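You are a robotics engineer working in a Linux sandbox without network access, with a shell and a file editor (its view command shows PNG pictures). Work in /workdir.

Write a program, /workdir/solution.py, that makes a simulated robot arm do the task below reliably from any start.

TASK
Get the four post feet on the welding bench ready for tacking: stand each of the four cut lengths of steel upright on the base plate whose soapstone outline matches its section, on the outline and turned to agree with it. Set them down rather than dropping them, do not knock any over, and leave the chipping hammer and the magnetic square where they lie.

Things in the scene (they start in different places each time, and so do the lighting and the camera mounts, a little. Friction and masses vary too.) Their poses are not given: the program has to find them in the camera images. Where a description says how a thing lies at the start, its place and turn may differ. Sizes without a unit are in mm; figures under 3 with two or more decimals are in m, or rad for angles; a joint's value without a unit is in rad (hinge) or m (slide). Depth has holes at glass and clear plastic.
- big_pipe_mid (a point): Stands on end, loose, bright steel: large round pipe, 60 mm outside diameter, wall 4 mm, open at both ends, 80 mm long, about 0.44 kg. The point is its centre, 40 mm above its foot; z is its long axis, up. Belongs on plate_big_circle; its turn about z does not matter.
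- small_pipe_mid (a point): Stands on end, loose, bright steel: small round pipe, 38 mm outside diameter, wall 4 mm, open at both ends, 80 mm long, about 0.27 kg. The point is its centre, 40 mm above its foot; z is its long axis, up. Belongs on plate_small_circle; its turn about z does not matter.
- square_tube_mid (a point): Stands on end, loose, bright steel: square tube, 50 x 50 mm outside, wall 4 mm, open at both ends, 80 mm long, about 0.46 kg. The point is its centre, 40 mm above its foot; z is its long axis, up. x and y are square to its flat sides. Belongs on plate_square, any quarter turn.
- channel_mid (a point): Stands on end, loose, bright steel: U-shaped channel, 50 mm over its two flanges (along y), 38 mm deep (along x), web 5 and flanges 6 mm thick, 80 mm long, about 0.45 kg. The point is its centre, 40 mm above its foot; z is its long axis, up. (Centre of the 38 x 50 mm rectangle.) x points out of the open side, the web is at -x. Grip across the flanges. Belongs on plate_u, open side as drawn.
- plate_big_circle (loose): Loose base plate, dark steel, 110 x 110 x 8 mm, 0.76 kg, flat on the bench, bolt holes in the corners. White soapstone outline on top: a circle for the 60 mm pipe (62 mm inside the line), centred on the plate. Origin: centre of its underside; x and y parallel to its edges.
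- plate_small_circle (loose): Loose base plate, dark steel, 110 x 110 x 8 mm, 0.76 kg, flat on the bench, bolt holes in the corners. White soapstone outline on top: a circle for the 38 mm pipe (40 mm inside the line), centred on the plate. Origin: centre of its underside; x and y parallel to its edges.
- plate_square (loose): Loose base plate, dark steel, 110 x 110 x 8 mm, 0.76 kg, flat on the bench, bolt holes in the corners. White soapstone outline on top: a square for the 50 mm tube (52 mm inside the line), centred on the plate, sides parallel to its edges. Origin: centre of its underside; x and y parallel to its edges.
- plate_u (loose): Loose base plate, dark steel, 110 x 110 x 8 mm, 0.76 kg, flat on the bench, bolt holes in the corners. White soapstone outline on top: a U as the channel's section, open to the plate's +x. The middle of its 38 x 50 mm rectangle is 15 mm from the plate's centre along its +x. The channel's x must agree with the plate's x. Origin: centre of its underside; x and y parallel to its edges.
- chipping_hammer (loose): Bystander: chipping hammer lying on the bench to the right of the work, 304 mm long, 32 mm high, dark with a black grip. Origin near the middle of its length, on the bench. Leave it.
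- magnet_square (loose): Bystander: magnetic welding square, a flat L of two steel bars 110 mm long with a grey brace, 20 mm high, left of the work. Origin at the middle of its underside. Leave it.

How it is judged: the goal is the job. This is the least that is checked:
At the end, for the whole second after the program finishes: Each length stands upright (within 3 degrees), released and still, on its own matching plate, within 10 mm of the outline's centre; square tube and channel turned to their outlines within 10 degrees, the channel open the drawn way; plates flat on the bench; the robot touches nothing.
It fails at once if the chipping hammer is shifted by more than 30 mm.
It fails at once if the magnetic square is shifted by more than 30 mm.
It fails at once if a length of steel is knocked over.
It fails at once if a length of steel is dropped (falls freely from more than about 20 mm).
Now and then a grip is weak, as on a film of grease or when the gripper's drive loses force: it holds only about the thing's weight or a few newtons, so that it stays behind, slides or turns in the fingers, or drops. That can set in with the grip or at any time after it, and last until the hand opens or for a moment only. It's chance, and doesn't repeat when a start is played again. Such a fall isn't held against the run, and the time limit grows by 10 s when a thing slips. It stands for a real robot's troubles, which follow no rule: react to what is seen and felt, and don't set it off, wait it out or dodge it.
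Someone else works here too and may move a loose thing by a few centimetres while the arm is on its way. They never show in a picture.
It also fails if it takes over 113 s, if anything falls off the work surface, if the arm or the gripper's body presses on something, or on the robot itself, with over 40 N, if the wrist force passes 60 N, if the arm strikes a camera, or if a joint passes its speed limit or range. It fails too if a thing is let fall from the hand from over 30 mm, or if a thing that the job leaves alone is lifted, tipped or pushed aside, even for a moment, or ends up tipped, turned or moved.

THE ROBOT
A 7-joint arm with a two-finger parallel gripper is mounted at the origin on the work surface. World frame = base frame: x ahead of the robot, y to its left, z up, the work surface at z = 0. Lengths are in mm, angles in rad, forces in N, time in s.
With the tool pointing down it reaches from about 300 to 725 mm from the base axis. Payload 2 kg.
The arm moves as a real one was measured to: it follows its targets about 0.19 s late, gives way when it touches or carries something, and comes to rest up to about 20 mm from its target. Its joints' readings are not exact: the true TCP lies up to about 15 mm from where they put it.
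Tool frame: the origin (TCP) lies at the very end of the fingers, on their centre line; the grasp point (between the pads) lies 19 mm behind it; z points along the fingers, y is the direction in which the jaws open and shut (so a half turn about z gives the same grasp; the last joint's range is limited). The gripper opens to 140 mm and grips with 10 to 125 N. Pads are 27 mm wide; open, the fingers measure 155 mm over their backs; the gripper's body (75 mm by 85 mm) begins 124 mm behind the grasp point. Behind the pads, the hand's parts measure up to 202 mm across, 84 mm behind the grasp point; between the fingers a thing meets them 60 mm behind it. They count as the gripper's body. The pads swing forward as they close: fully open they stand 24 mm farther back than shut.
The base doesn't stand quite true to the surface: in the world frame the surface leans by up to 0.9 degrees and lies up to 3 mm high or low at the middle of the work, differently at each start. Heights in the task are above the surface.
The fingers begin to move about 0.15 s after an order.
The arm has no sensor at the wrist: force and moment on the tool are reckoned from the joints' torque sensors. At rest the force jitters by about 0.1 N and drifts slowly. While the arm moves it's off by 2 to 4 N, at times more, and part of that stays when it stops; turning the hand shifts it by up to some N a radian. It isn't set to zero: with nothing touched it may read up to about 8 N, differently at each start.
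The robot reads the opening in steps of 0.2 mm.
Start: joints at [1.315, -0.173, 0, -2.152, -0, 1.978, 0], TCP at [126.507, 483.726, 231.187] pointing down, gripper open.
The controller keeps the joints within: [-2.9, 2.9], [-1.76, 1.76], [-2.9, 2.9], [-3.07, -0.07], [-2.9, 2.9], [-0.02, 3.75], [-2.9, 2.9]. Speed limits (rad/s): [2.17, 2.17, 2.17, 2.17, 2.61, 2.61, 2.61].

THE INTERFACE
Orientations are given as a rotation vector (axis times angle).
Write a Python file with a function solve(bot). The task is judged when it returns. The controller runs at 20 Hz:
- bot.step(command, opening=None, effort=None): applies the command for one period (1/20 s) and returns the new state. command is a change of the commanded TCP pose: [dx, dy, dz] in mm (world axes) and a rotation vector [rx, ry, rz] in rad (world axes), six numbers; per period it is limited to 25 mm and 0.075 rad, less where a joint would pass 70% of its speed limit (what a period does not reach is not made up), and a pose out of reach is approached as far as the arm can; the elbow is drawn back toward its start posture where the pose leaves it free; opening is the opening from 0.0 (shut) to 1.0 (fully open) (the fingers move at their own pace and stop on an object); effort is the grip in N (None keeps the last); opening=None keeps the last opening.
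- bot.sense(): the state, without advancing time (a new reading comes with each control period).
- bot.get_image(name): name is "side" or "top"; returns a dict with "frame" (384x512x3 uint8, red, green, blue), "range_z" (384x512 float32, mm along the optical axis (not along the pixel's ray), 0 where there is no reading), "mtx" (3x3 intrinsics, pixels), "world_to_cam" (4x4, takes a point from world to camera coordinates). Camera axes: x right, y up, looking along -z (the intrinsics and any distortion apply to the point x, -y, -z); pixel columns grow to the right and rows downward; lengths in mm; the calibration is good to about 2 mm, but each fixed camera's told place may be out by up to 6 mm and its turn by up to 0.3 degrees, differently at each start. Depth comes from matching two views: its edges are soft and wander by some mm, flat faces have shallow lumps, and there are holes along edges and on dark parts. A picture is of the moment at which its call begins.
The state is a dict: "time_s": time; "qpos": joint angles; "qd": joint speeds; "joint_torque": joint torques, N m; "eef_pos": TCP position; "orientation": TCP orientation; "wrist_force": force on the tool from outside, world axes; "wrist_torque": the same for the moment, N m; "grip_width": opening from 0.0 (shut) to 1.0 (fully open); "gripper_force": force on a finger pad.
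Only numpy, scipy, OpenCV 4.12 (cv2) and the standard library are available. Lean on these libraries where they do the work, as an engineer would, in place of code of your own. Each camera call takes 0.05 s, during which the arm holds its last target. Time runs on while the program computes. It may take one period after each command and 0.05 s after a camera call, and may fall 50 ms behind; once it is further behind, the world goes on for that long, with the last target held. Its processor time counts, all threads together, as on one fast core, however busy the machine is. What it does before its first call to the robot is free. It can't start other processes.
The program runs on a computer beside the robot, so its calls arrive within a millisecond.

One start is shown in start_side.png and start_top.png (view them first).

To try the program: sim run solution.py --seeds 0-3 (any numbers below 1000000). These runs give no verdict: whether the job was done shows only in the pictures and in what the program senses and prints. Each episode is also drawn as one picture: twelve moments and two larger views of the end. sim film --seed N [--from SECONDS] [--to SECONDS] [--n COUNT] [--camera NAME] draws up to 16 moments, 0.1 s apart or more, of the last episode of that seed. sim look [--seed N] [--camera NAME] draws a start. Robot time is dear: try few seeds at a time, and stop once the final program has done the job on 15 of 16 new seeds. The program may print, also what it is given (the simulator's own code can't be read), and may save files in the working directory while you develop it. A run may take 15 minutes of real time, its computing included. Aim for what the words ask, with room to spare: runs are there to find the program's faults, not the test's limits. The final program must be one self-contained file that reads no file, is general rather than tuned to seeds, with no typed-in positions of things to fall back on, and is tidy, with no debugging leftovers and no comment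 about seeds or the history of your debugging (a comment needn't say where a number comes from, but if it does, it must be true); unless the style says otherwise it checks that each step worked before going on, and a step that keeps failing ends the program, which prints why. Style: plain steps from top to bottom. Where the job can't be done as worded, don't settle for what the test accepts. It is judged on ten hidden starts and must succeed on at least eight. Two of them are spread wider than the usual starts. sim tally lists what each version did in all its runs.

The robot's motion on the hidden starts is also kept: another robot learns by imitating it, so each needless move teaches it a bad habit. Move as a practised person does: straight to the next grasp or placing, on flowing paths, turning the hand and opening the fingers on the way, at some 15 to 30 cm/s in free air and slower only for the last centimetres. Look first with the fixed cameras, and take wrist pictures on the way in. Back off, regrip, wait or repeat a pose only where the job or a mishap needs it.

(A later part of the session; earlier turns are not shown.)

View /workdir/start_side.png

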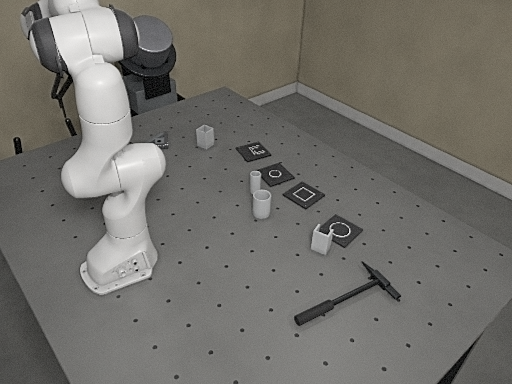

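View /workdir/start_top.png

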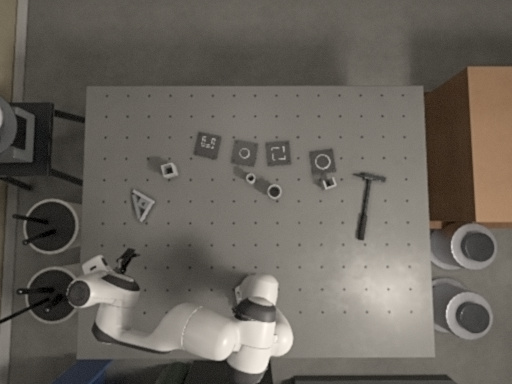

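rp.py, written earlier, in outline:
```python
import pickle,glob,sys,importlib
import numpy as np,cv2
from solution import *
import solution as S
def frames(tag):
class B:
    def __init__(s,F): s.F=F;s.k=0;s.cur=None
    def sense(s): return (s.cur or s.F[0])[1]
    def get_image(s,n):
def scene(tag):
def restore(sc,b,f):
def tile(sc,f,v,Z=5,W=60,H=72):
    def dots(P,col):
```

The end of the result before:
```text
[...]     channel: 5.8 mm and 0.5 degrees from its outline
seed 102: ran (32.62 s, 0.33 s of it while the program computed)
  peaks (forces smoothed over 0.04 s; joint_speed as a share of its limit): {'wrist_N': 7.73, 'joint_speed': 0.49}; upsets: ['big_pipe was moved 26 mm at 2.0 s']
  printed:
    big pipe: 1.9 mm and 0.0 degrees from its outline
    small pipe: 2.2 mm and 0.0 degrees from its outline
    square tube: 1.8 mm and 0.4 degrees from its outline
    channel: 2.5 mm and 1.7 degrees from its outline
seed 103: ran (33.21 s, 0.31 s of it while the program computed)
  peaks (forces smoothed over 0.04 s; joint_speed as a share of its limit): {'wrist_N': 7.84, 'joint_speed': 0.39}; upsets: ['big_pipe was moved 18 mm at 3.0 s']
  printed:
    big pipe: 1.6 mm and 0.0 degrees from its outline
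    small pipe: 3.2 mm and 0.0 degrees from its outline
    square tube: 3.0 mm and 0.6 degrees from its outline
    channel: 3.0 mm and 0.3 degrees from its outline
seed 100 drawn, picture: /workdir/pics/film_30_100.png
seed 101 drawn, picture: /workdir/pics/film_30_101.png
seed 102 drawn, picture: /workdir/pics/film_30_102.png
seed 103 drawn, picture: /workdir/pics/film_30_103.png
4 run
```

```bash
cd /workdir && cat > ends.py <<'EOF'
import sys,glob,cv2,numpy as np
T=[]
for s in sys.argv[1:]:
    im=cv2.imread(sorted(glob.glob('pics/film_*_%s.png'%s),key=lambda f:int(f.split('_')[1]))[-1])[675:]
    a=cv2.resize(im[110:330,110:500],None,fx=2.2,fy=2.2,interpolation=cv2.INTER_CUBIC);b=cv2.resize(im[125:345,760:1130],None,fx=2.2,fy=2.2,interpolation=cv2.INTER_CUBIC)
    t=np.hstack([a,b]);cv2.putText(t,s,(5,25),0,.9,(0,255,255),2);T.append(t)
cv2.imwrite('a.png',np.vstack(T))
EOF
python3 ends.py 100 101 102 103
```

View /workdir/a.png

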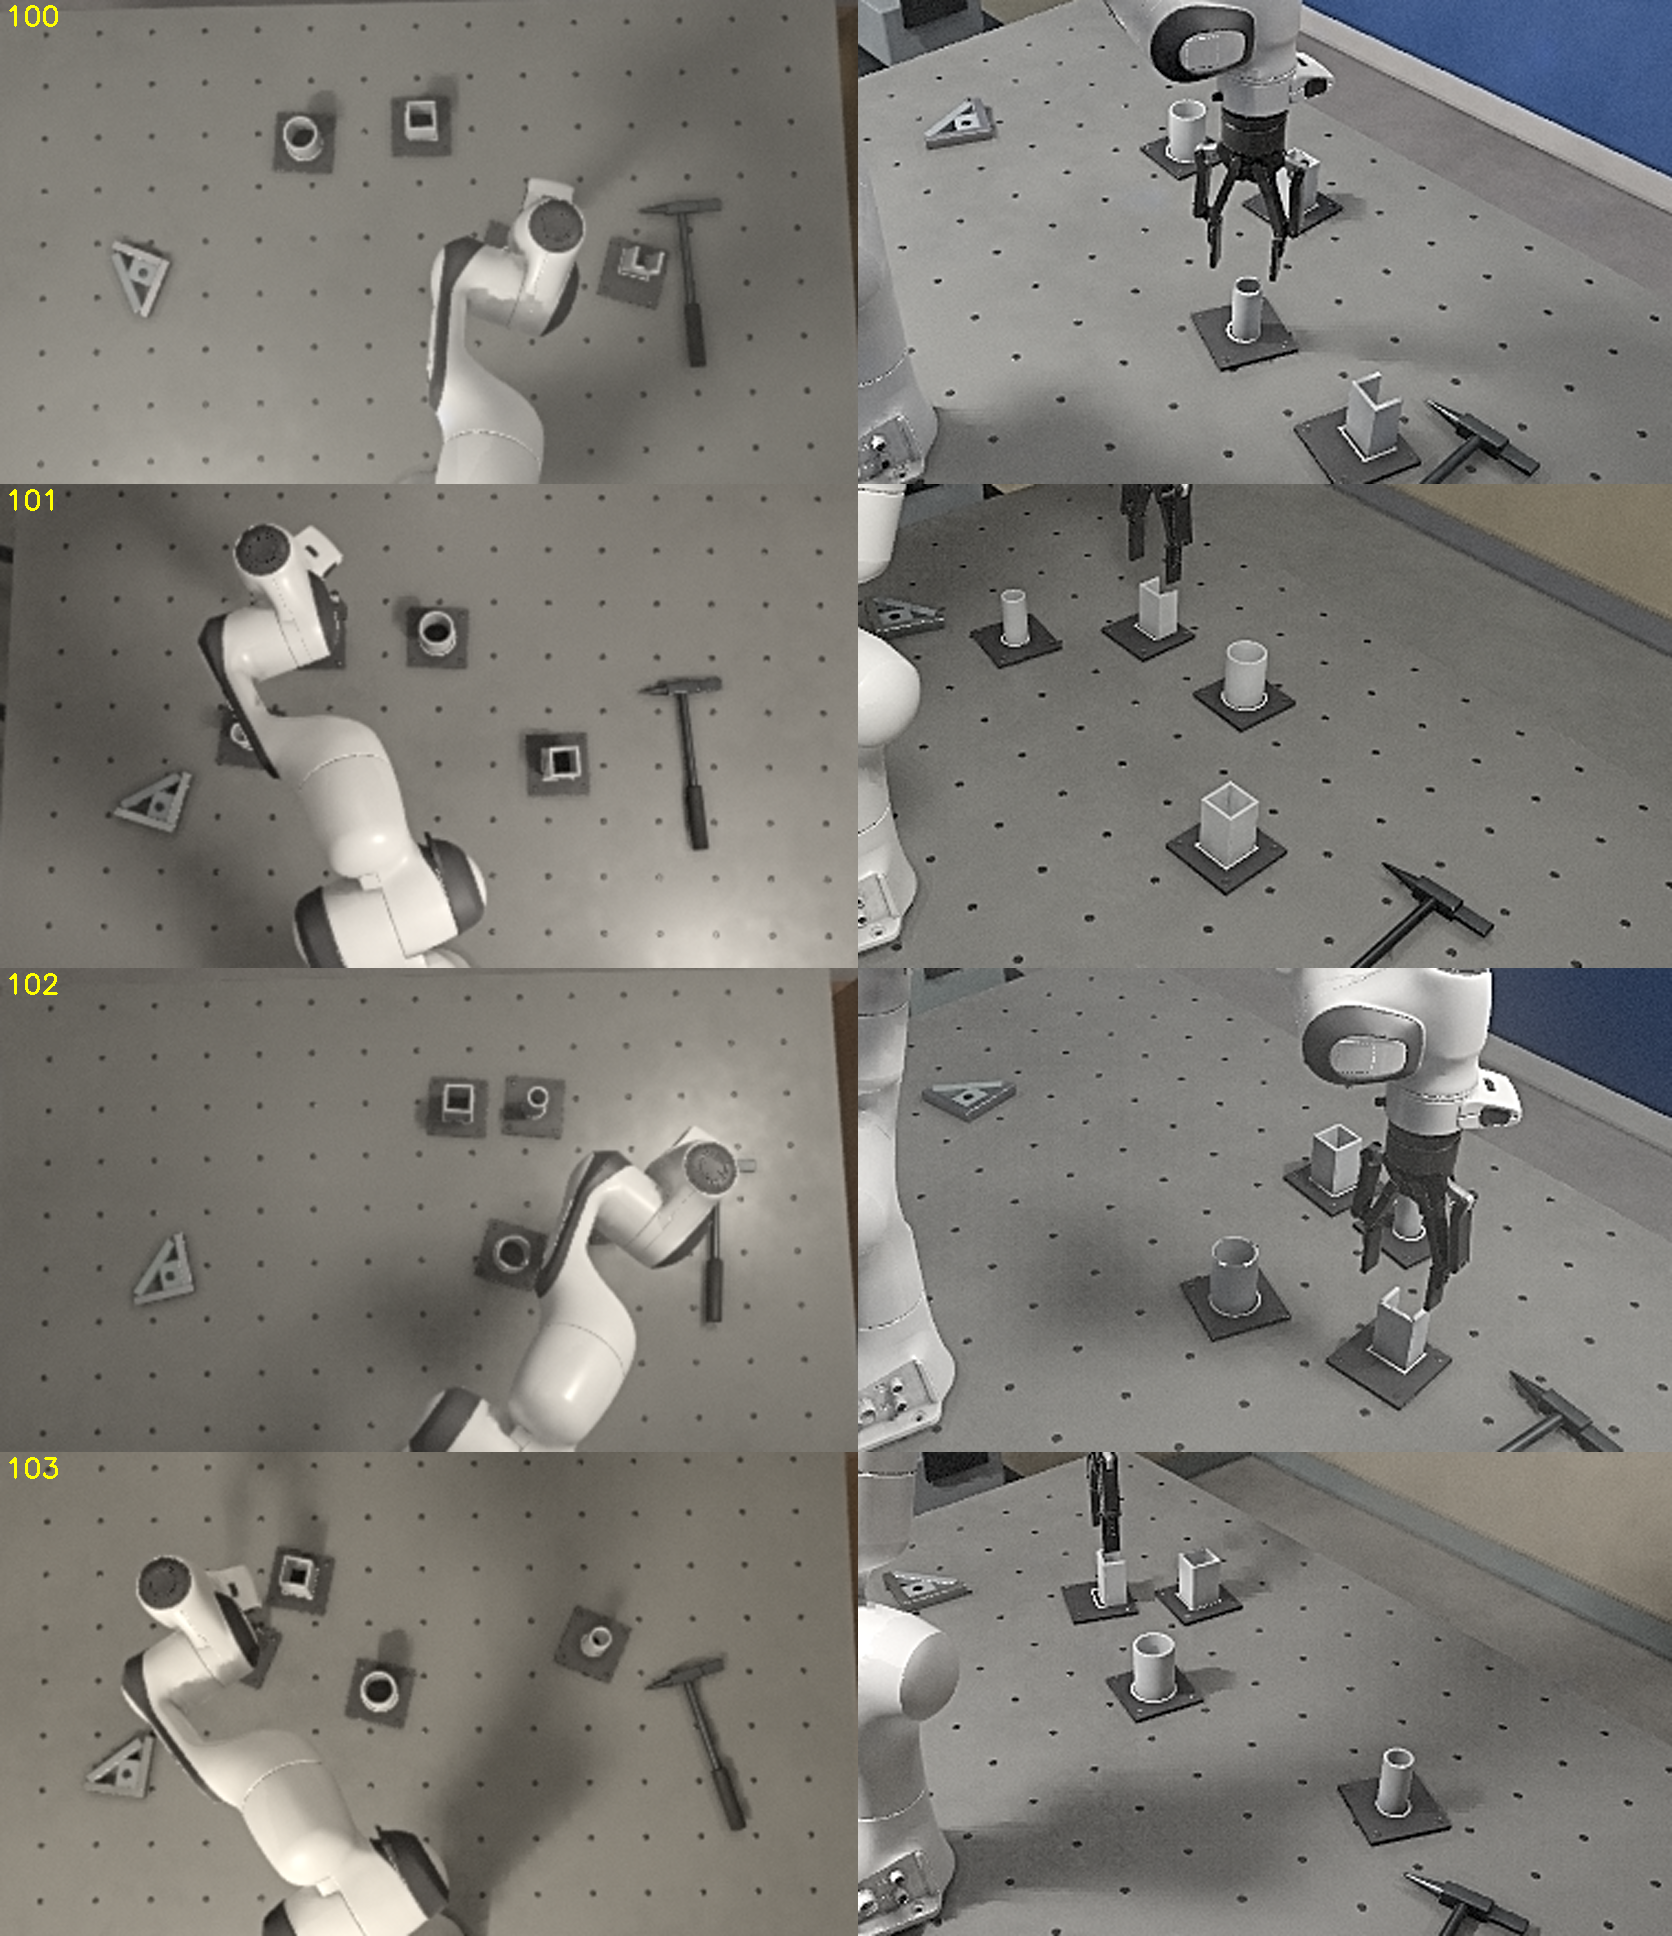

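```bash
cd /workdir && sim run solution.py --seeds 104-107 && python3 ends.py 104 105 106 107
```

View /workdir/a.png

```text
seed 104: ran (29.88 s, 0.33 s of it while the program computed)
  peaks (forces smoothed over 0.04 s; joint_speed as a share of its limit): {'wrist_N': 6.75, 'joint_speed': 0.5}
  printed:
    big pipe: 0.4 mm and 0.0 degrees from its outline
    small pipe: 1.6 mm and 0.0 degrees from its outline
    square tube: 1.1 mm and 1.1 degrees from its outline
    channel: 2.3 mm and 0.3 degrees from its outline
seed 105: ran (36.08 s, 0.42 s of it while the program computed)
  peaks (forces smoothed over 0.04 s; joint_speed as a share of its limit): {'wrist_N': 7.09, 'joint_speed': 0.4}; upsets: ['big_pipe was moved 29 mm at 7.1 s']
  printed:
    big pipe: 4.3 mm and 0.0 degrees from its outline
    small pipe: 2.3 mm and 0.0 degrees from its outline
    square tube: 1.5 mm and 5.8 degrees from its outline
    channel: 5.5 mm and 2.2 degrees from its outline
seed 106: ran (28.03 s, 0.28 s of it while the program computed)
  peaks (forces smoothed over 0.04 s; joint_speed as a share of its limit): {'wrist_N': 6.95, 'joint_speed': 0.52}
  printed:
    big pipe: 3.1 mm and 0.0 degrees from its outline
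    small pipe: 1.6 mm and 0.0 degrees from its outline
    square tube: 0.5 mm and 0.3 degrees from its outline
    channel: 2.0 mm and 0.5 degrees from its outline
seed 107: ran (30.02 s, 0.38 s of it while the program computed)
  peaks (forces smoothed over 0.04 s; joint_speed as a share of its limit): {'wrist_N': 8.65, 'joint_speed': 0.53}
  printed:
    big pipe: 1.1 mm and 0.0 degrees from its outline
    small pipe: 2.3 mm and 0.0 degrees from its outline
    square tube: 2.6 mm and 0.1 degrees from its outline
    channel: 5.2 mm and 0.2 degrees from its outline
seed 104 drawn, picture: /workdir/pics/film_34_104.png
seed 105 drawn, picture: /workdir/pics/film_34_105.png
seed 106 drawn, picture: /workdir/pics/film_34_106.png
seed 107 drawn, picture: /workdir/pics/film_34_107.png
4 run
```

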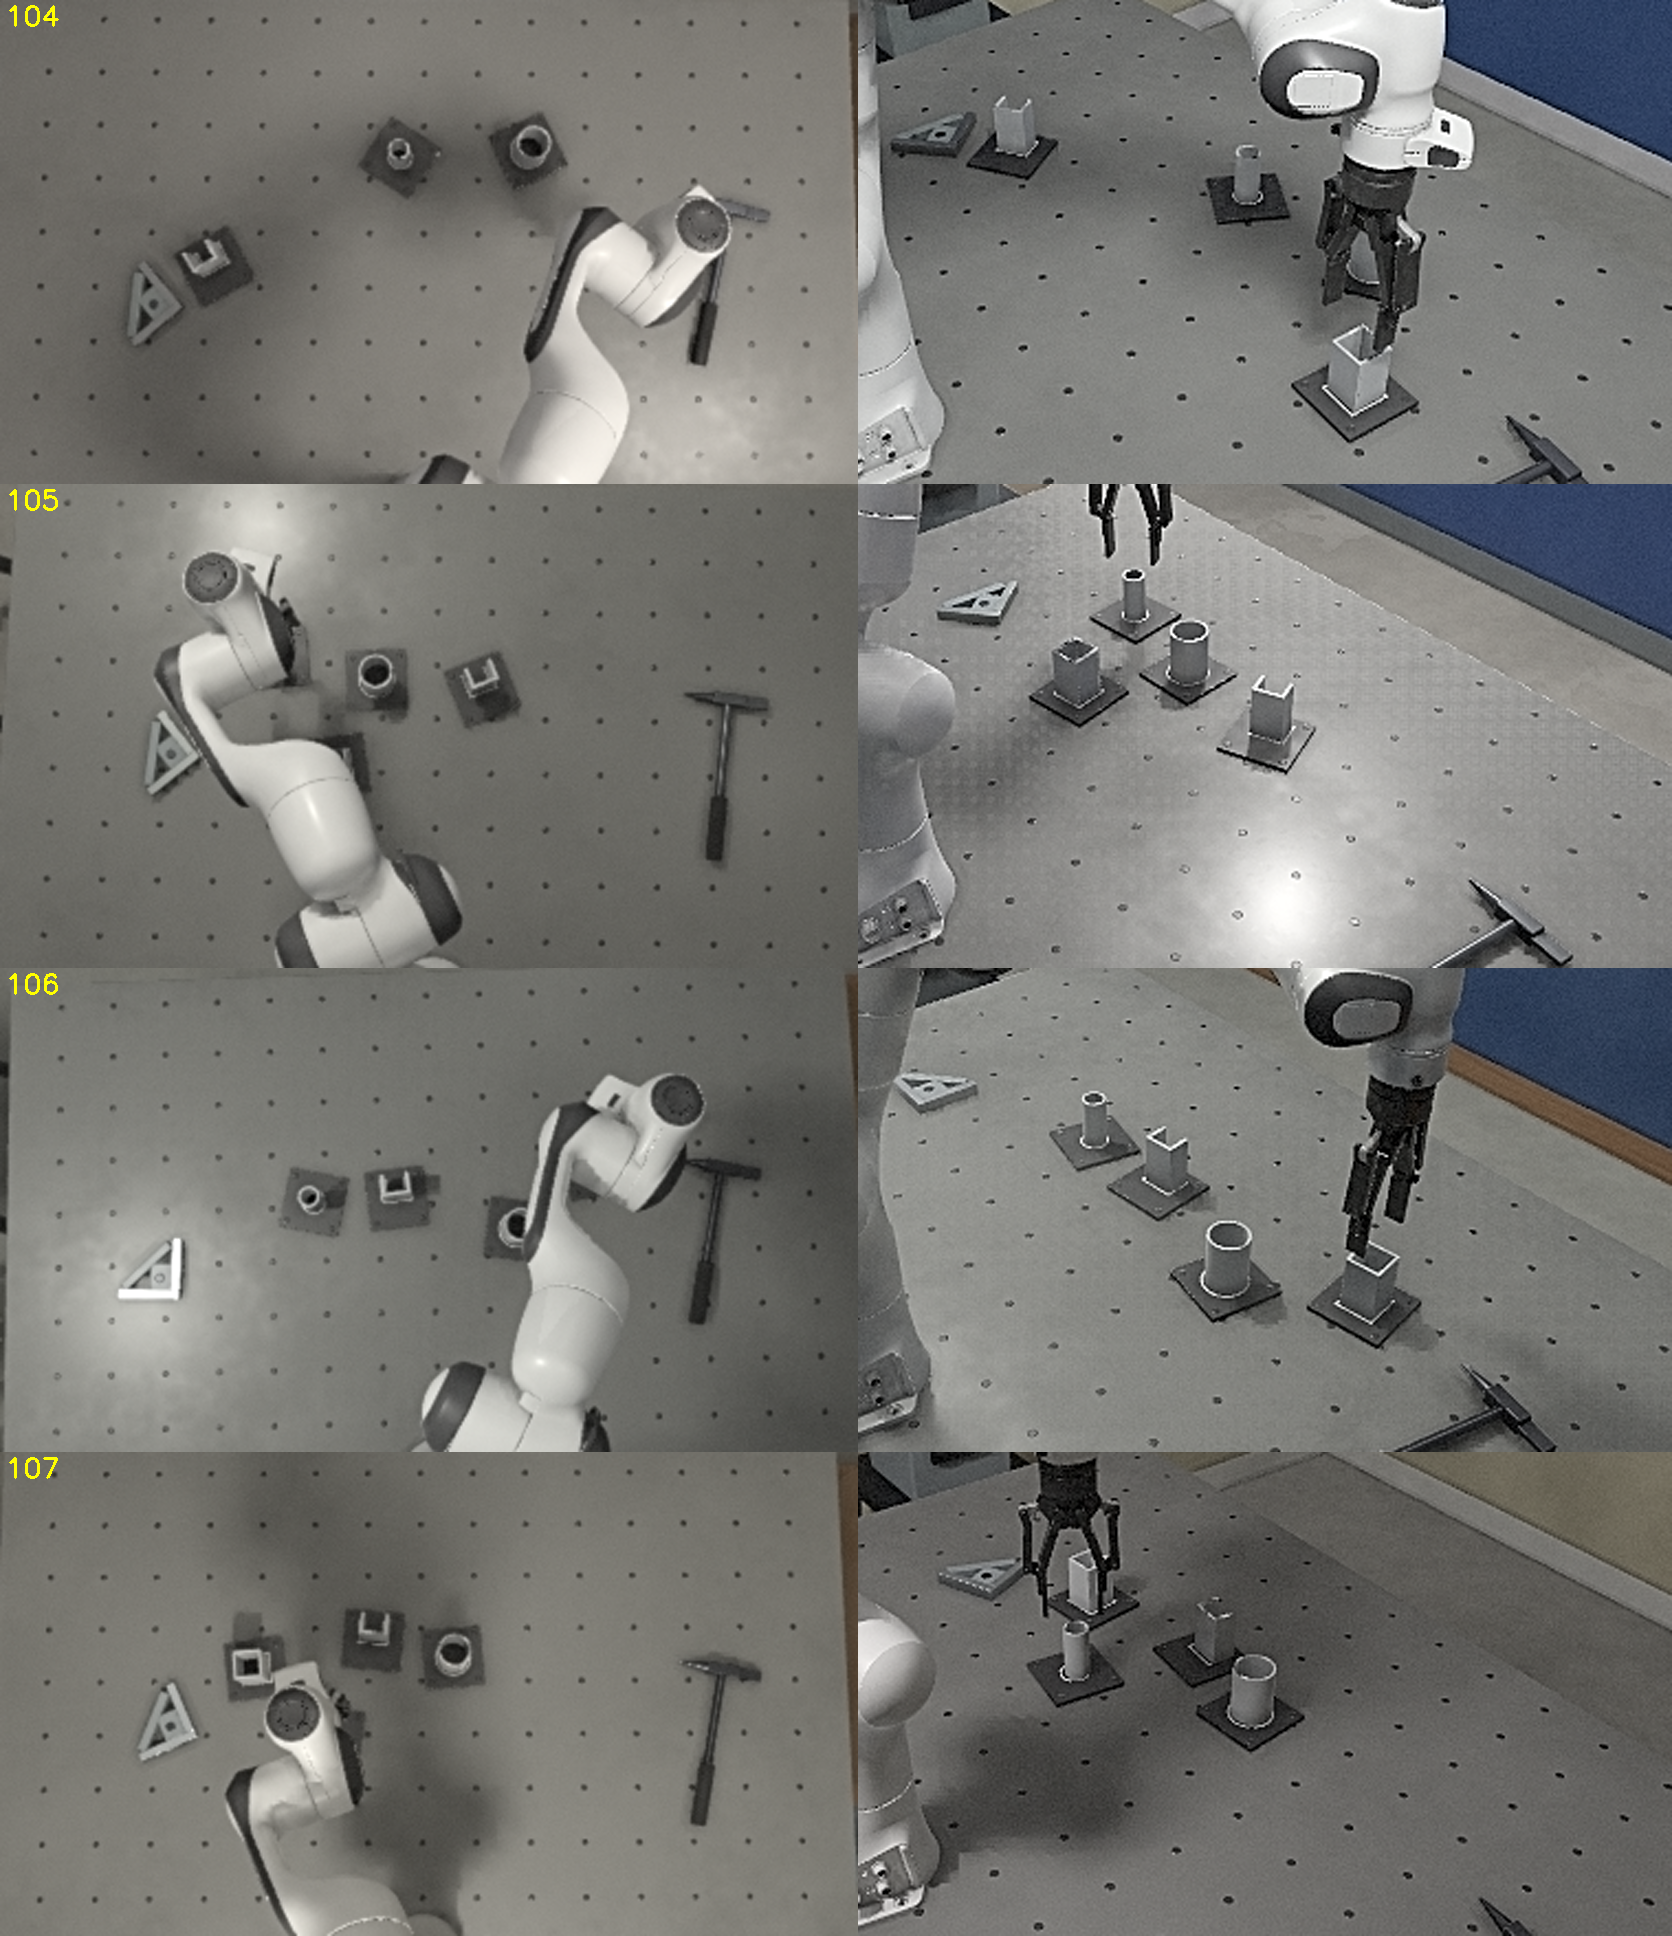

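```bash
cd /workdir && cat > t11.py <<'EOF'
from rp import *
import os
for tag in sorted(os.listdir('runs')):
    F,b,sc=scene(tag);L=pickle.load(open('runs/%s/log.pkl'%tag,'rb'))
    x=[f for f in F if f[3]][-1][3];s,p=x['jobs'][3];R=turn(p[2]);ol=p+R@[15,0,0]
    o=''
    for f in F[-2:]:
        v=restore(sc,b,f);pp=refine_plate(v,p)[0];q=fit_rim(v,SECTIONS[3],s,8,~v.robot)[0];o+=' %s %s'%(f[0],((q-pp)@turn(pp[2])-[15,0,0])[:2])
    k=[i for i in range(1,len(F)) if F[i-1][3] and F[i-1][3]['held']==3 and F[i][3]['held']!=3][-1]
    print(tag,'tracked',((s-ol)@R)[:2],'at release',((F[k][3]['jobs'][3][0]-ol)@R)[:2],'foot',F[k-1][3]['in_hand'][:3],o)
EOF
python3 t11.py
```

```text
14193_28131 tracked [ 0.2  -1.51] at release [ 3.2  -1.72] foot [ 4.96 -0.   29.57]  top [-0.5  -3.43] side [ 2.31 -3.68]
14195_28137 tracked [ 4.17 -3.65] at release [-1.    0.43] foot [ 4.17  0.   29.72]  top [ 1.18 -6.96] side [ 4.17 -3.65]
14213_28136 tracked [ 3.15 -0.79] at release [ 1.65 -0.04] foot [ 5.29 -0.   29.99]  top [1.25 3.6 ] side [ 3.15 -0.79]
14215_28138 tracked [3.08 0.16] at release [ 0.56 -1.17] foot [ 1.81  0.   32.03]  top [1.94 2.83] side [ 2.61 -0.28]
14430_23585 tracked [-0.11 -1.26] at release [0.05 0.57] foot [ 4.41 -0.66 31.17]  top [ 3.38 -2.63] side [-1.11 -1.32]
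14435_23592 tracked [ 1.28 -3.44] at release [ 1.82 -1.73] foot [ 5.04  1.33 31.19]  top [ 2.29 -5.  ] side [ 0.04 -3.01]
14438_23587 tracked [2.14 2.29] at release [-0.29  2.89] foot [ 5.07  0.32 30.39]  top [-1.05  0.84] side [1.89 1.46]
14445_23589 tracked [ 2.12 -2.51] at release [0.72 0.33] foot [ 4.72  0.06 30.24]  top [ 3.12 -8.26] side [ 1.53 -1.96]
14564_10218 tracked [2.26 0.04] at release [ 1.6  -0.57] foot [ 3.39  0.5  30.66]  top [1.25 3.74] side [2.26 0.04]
14570_10883 tracked [ 2.96 -2.58] at release [ 1.28 -0.28] foot [ 5.29 -0.27 29.45]  top [-0.1 -5.5] side [ 1.03 -4.53]
14571_9719 tracked [ 1.11 -3.27] at release [-0.19  1.32] foot [ 6.65  0.53 31.13]  top [ 1.98 -5.77] side [ 1.8  -3.65]
14598_12629 tracked [0.75 1.08] at release [0.75 1.08] foot [ 5.23  1.69 30.73]  top [ 4.06 -2.66] side [ 0.22 -1.99]
15063_28551 tracked [ 2.42 -2.61] at release [ 2.02 -0.92] foot [ 4.88  1.22 31.05]  top [-0.21 -4.63] side [ 3.31 -1.74]
15281_1827 tracked [ 2.64 -1.76] at release [ 0.78 -0.7 ] foot [ 4.81  0.76 30.89]  top [ 2.68 -2.09] side [ 3.23 -1.16]
15424_9489 tracked [ 0.97 -0.37] at release [-1.73 -0.78] foot [ 3.92  0.66 30.6 ]  top [-2.56  3.85] side [ 1.5  -0.65]
15440_9483 tracked [3.67 2.51] at release [0.97 0.75] foot [ 6.67  3.24 30.48]  top [-2.4   2.91] side [1.2  2.35]
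15467_9486 tracked [6.07 2.06] at release [3.28 1.63] foot [ 3.21  0.09 29.86]  top [7.49 0.65] side [6.07 2.06]
15495_9484 tracked [ 0.1  -0.09] at release [-2.24  0.89] foot [ 6.68  1.54 29.28]  top [ 1.24 -0.47] side [ 2.18 -1.32]
```

```bash
cd /workdir && sim run solution.py --seeds 108-111 && python3 ends.py 108 109 110 111
```

View /workdir/a.png

```text
seed 108: ran (26.89 s, 0.39 s of it while the program computed)
  peaks (forces smoothed over 0.04 s; joint_speed as a share of its limit): {'wrist_N': 6.68, 'joint_speed': 0.53}; upsets: ['big_pipe was moved 27 mm at 13.3 s']
  printed:
    big pipe: 3.5 mm and 0.0 degrees from its outline
    small pipe: 1.8 mm and 0.0 degrees from its outline
    square tube: 4.1 mm and 0.9 degrees from its outline
    channel: 0.8 mm and 0.0 degrees from its outline
seed 109: ran (27.29 s, 0.34 s of it while the program computed)
  peaks (forces smoothed over 0.04 s; joint_speed as a share of its limit): {'wrist_N': 8.0, 'joint_speed': 0.43}
  printed:
    big pipe: 0.8 mm and 0.0 degrees from its outline
    small pipe: 3.3 mm and 0.0 degrees from its outline
    square tube: 1.7 mm and 2.9 degrees from its outline
    channel: 3.7 mm and 0.2 degrees from its outline
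seed 110: ran (31.36 s, 0.36 s of it while the program computed)
  peaks (forces smoothed over 0.04 s; joint_speed as a share of its limit): {'wrist_N': 7.56, 'joint_speed': 0.53}
  printed:
    big pipe: 0.8 mm and 0.0 degrees from its outline
    small pipe: 3.3 mm and 0.0 degrees from its outline
    square tube: 2.7 mm and 1.0 degrees from its outline
    channel: 3.1 mm and 0.9 degrees from its outline
seed 111: ran (34.12 s, 0.37 s of it while the program computed)
  peaks (forces smoothed over 0.04 s; joint_speed as a share of its limit): {'wrist_N': 8.72, 'joint_speed': 0.42}
  printed:
    big pipe: it slipped in the fingers, at 4.5 s
    big pipe: 5.4 mm and 0.0 degrees from its outline
    small pipe: 2.5 mm and 0.0 degrees from its outline
    square tube: 1.5 mm and 1.3 degrees from its outline
    channel: 1.0 mm and 0.1 degrees from its outline
seed 108 drawn, picture: /workdir/pics/film_38_108.png
seed 109 drawn, picture: /workdir/pics/film_38_109.png
seed 110 drawn, picture: /workdir/pics/film_38_110.png
seed 111 drawn, picture: /workdir/pics/film_38_111.png
4 run
```

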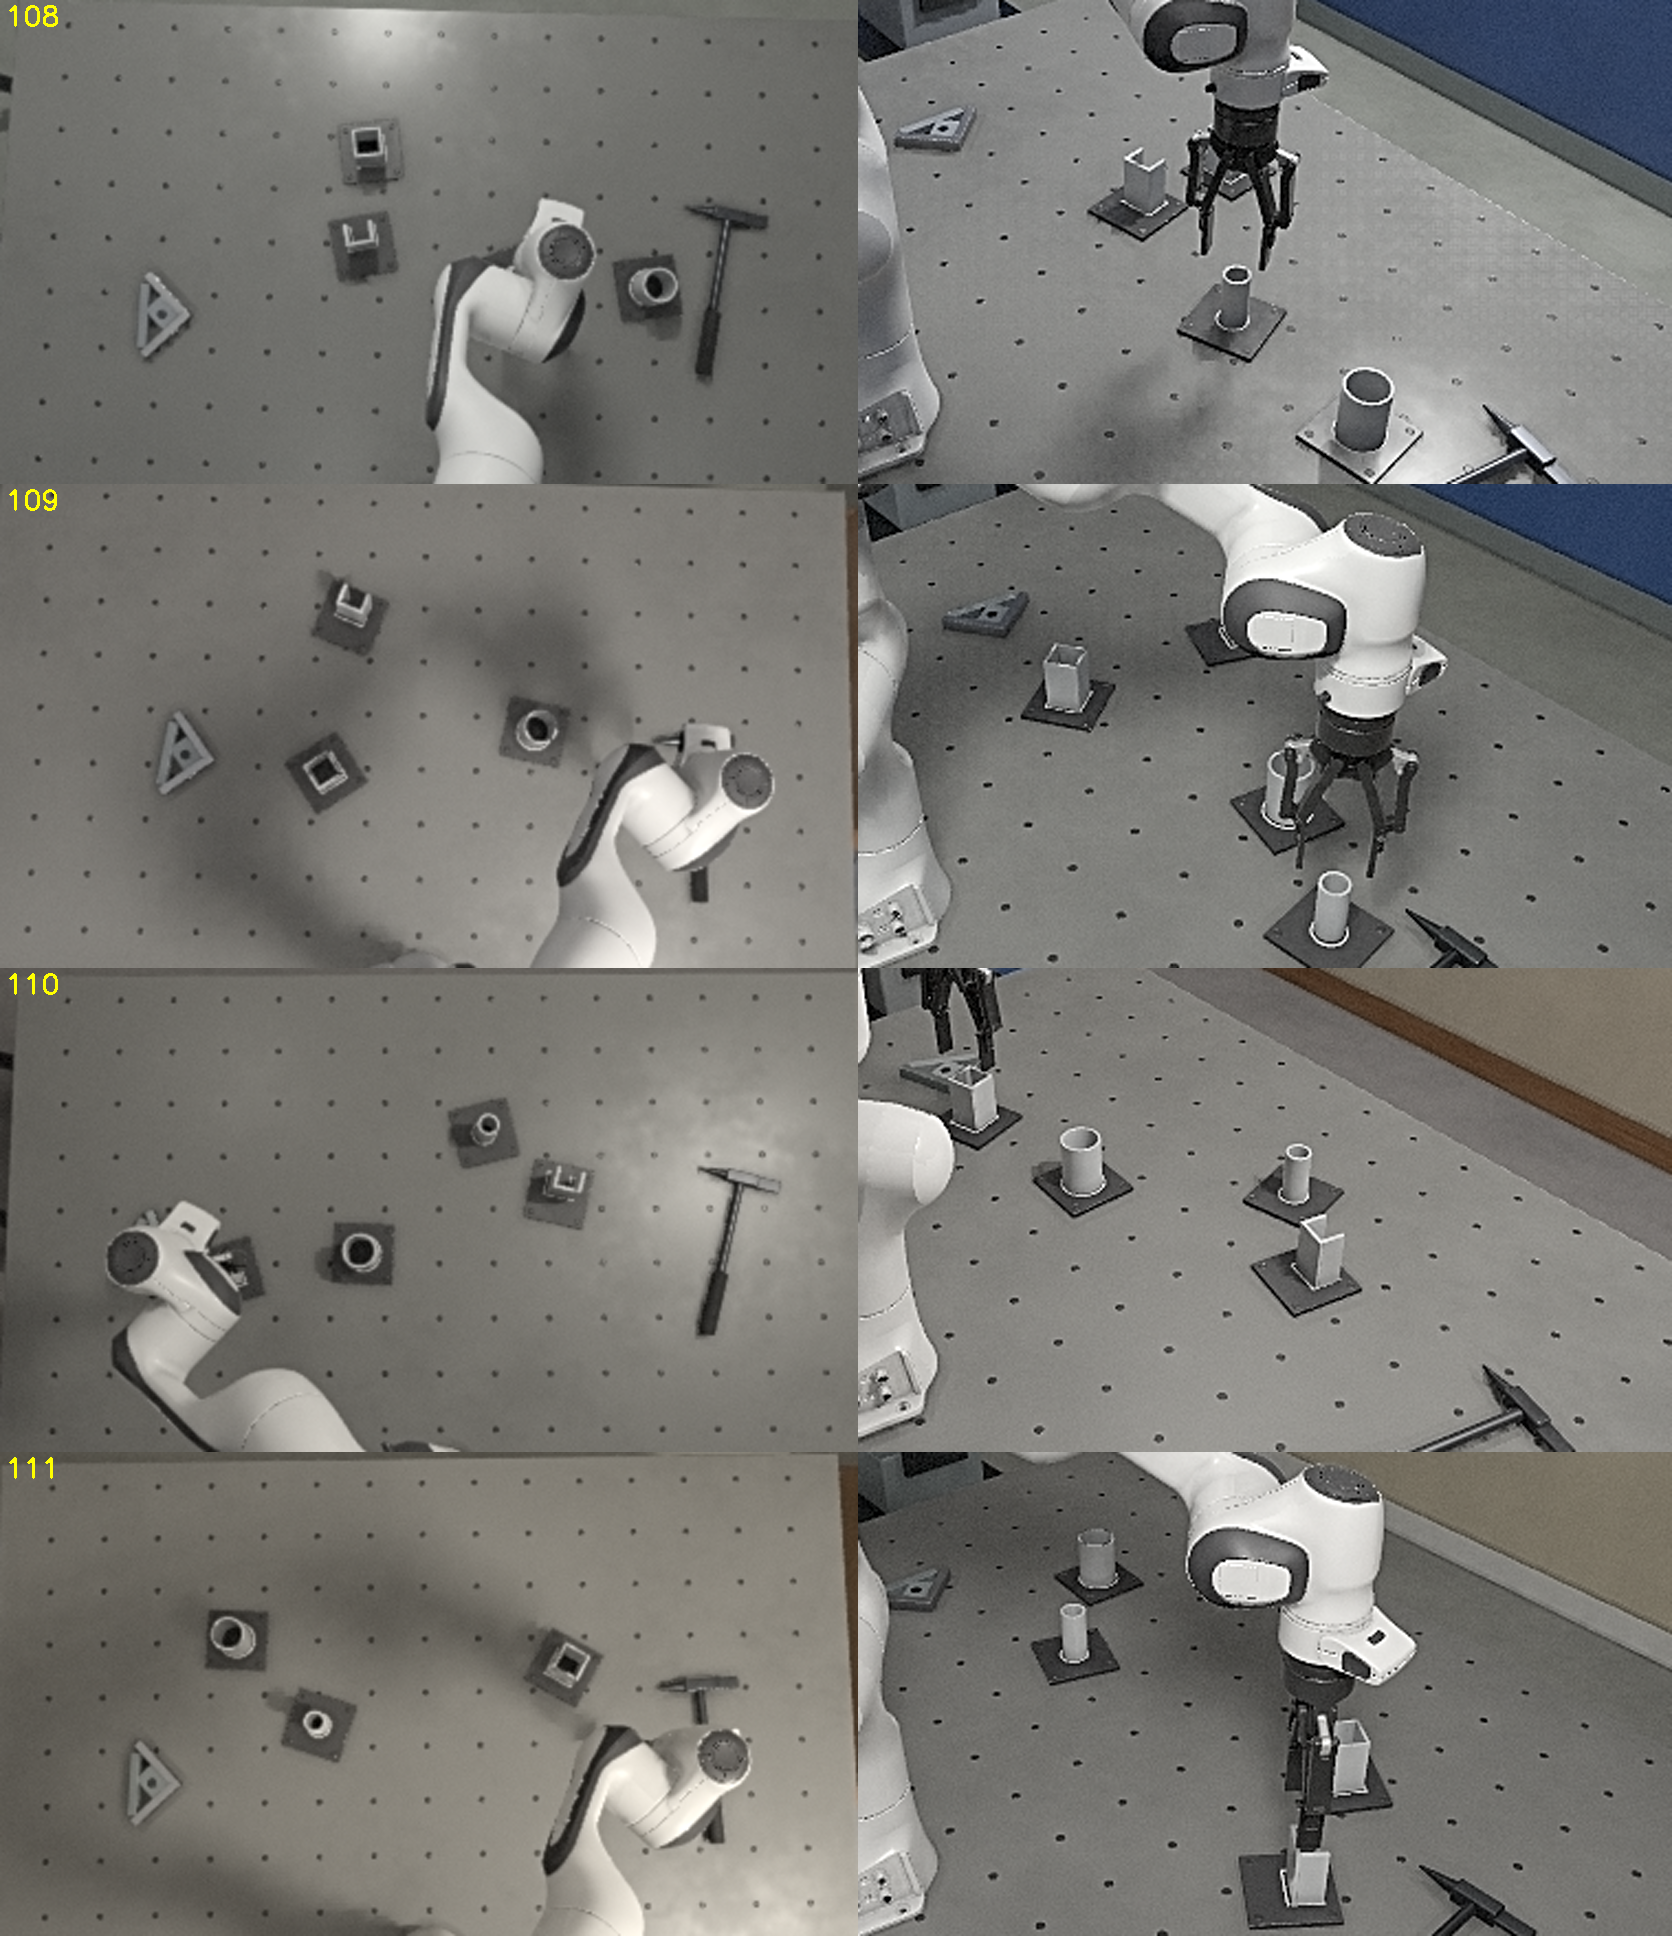

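```bash
cd /workdir && sim run solution.py --seeds 112-115 && python3 ends.py 112 113 114 115; sim tally
```

View /workdir/a.png

```text
seed 112: ran (31.32 s, 0.37 s of it while the program computed)
  peaks (forces smoothed over 0.04 s; joint_speed as a share of its limit): {'wrist_N': 8.66, 'joint_speed': 0.42}
  printed:
    big pipe: 1.6 mm and 0.0 degrees from its outline
    small pipe: 0.5 mm and 0.0 degrees from its outline
    square tube: 1.6 mm and 0.7 degrees from its outline
    channel: 5.2 mm and 1.8 degrees from its outline
seed 113: ran (31.78 s, 0.33 s of it while the program computed)
  peaks (forces smoothed over 0.04 s; joint_speed as a share of its limit): {'wrist_N': 10.49, 'joint_speed': 0.45}
  printed:
    channel: it slipped in the fingers, at 19.4 s
    small pipe: it slipped in the fingers, at 24.0 s
    big pipe: 1.3 mm and 0.0 degrees from its outline
    small pipe: 1.1 mm and 0.0 degrees from its outline
    square tube: 1.8 mm and 1.6 degrees from its outline
    channel: 2.2 mm and 0.9 degrees from its outline
seed 114: ran (29.57 s, 0.37 s of it while the program computed)
  peaks (forces smoothed over 0.04 s; joint_speed as a share of its limit): {'wrist_N': 9.54, 'joint_speed': 0.51}
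  printed:
    big pipe: 2.9 mm and 0.0 degrees from its outline
    small pipe: 2.8 mm and 0.0 degrees from its outline
    square tube: 3.9 mm and 0.8 degrees from its outline
    channel: 2.4 mm and 0.2 degrees from its outline
seed 115: ran (32.07 s, 0.37 s of it while the program computed)
  peaks (forces smoothed over 0.04 s; joint_speed as a share of its limit): {'wrist_N': 8.21, 'joint_speed': 0.48}
  printed:
    big pipe: 1.4 mm and 0.0 degrees from its outline
    small pipe: 1.7 mm and 0.0 degrees from its outline
    square tube: 3.5 mm and 4.5 degrees from its outline
    channel: 1.7 mm and 1.9 degrees from its outline
seed 112 drawn, picture: /workdir/pics/film_42_112.png
seed 113 drawn, picture: /workdir/pics/film_42_113.png
seed 114 drawn, picture: /workdir/pics/film_42_114.png
seed 115 drawn, picture: /workdir/pics/film_42_115.png
4 run
version 1, cap.py: 4 runs, on seeds 0-3; peak wrist force 0 N, highest fall 0 mm, largest shift of a thing to be left alone 0 mm
version 2, cap2.py: 2 runs, on seeds 4-5; peak wrist force 1 N, highest fall 0 mm, largest shift of a thing to be left alone 0 mm
version 3, dev.py: 2 runs, on seeds 0-1; peak wrist force 12 N, highest fall 0 mm, largest shift of a thing to be left alone 0 mm
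version 4, dev.py: 12 runs, on seeds 0-11; peak wrist force 12 N, highest fall 0 mm, largest shift of a thing to be left alone 0 mm
version 5, inj.py: 1 runs, on seeds 12; peak wrist force 7 N, highest fall 6 mm, largest shift of a thing to be left alone 0 mm
version 6, inj.py: 1 runs, on seeds 13; peak wrist force 9 N, highest fall 0 mm, largest shift of a thing to be left alone 0 mm
version 7, dev.py: 4 runs, on seeds 14-17; peak wrist force 9 N, highest fall 0 mm, largest shift of a thing to be left alone 0 mm
version 8, solution.py as it stands: 16 runs, on seeds 100-115; peak wrist force 10 N, highest fall 0 mm, largest shift of a thing to be left alone 0 mm
```

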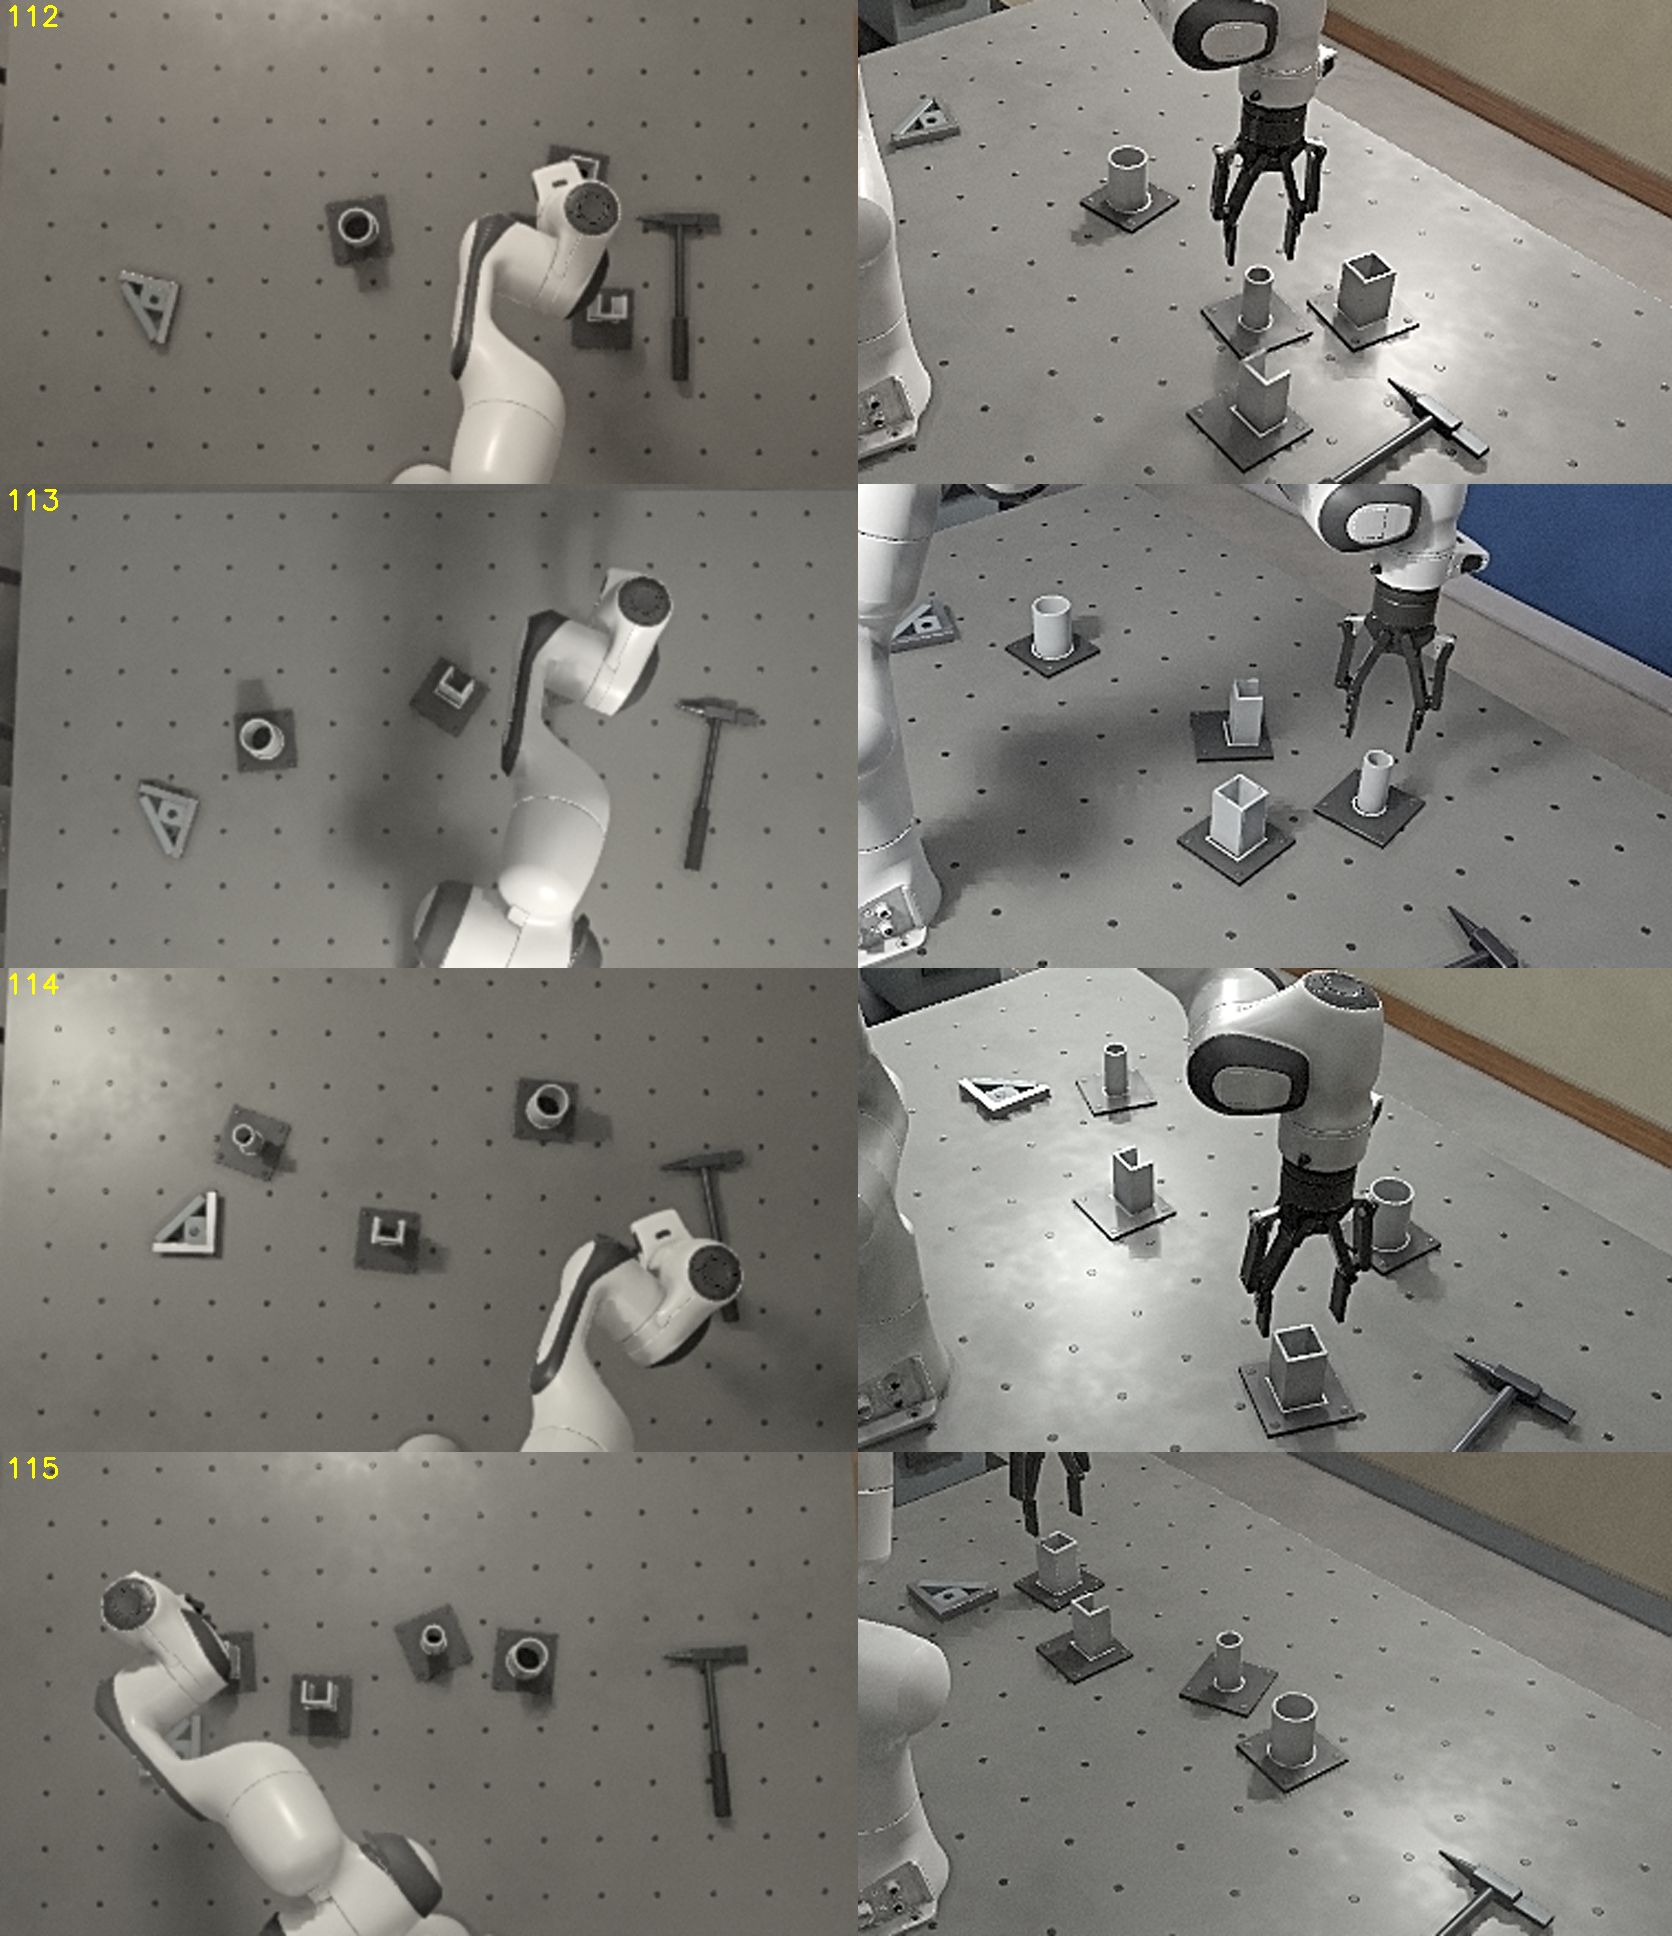

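```bash
cd /workdir && sim film --seed 113 --from 18.2 --to 27.2 --n 16 --camera side && cp "$(ls -t pics/*.png | head -1)" a.png
```

View /workdir/a.png

```text
picture: /workdir/pics/part_1_113.png
```

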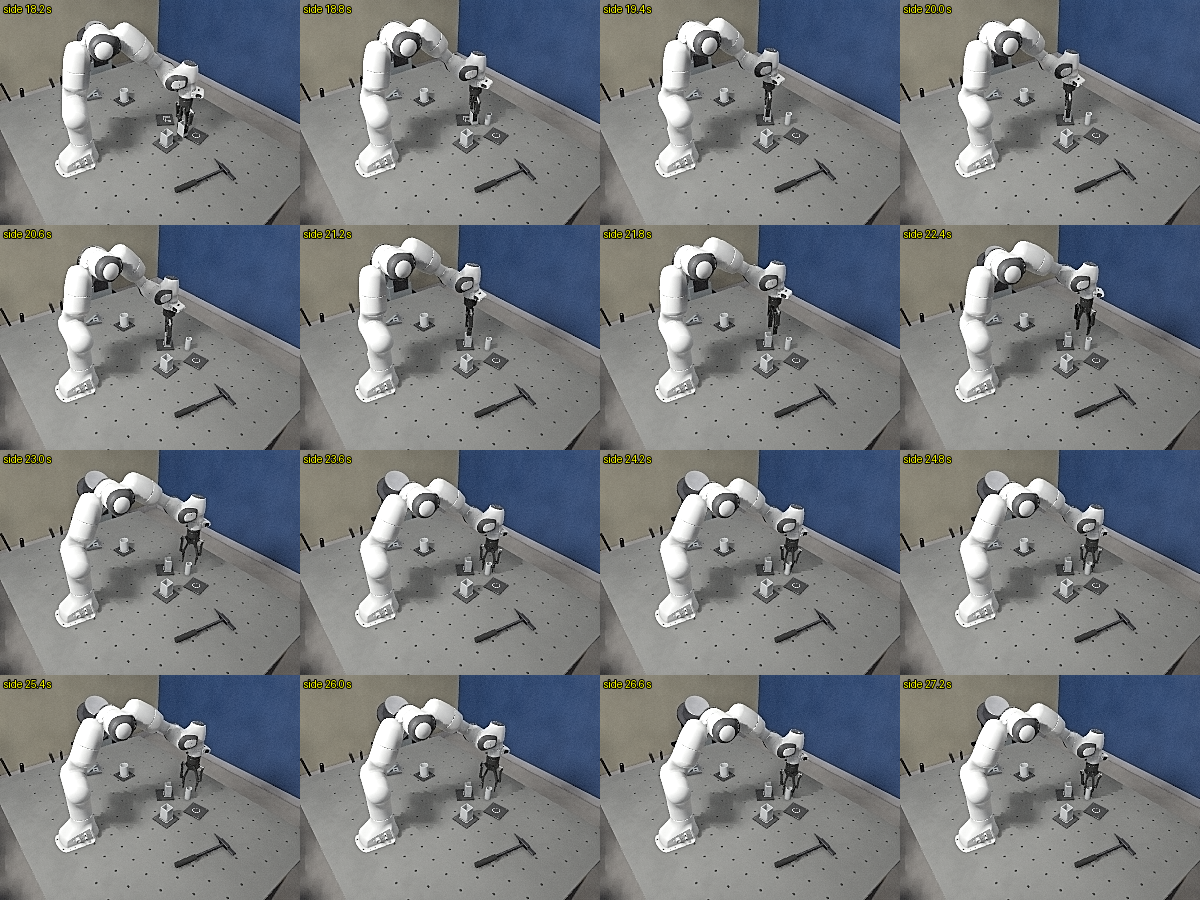

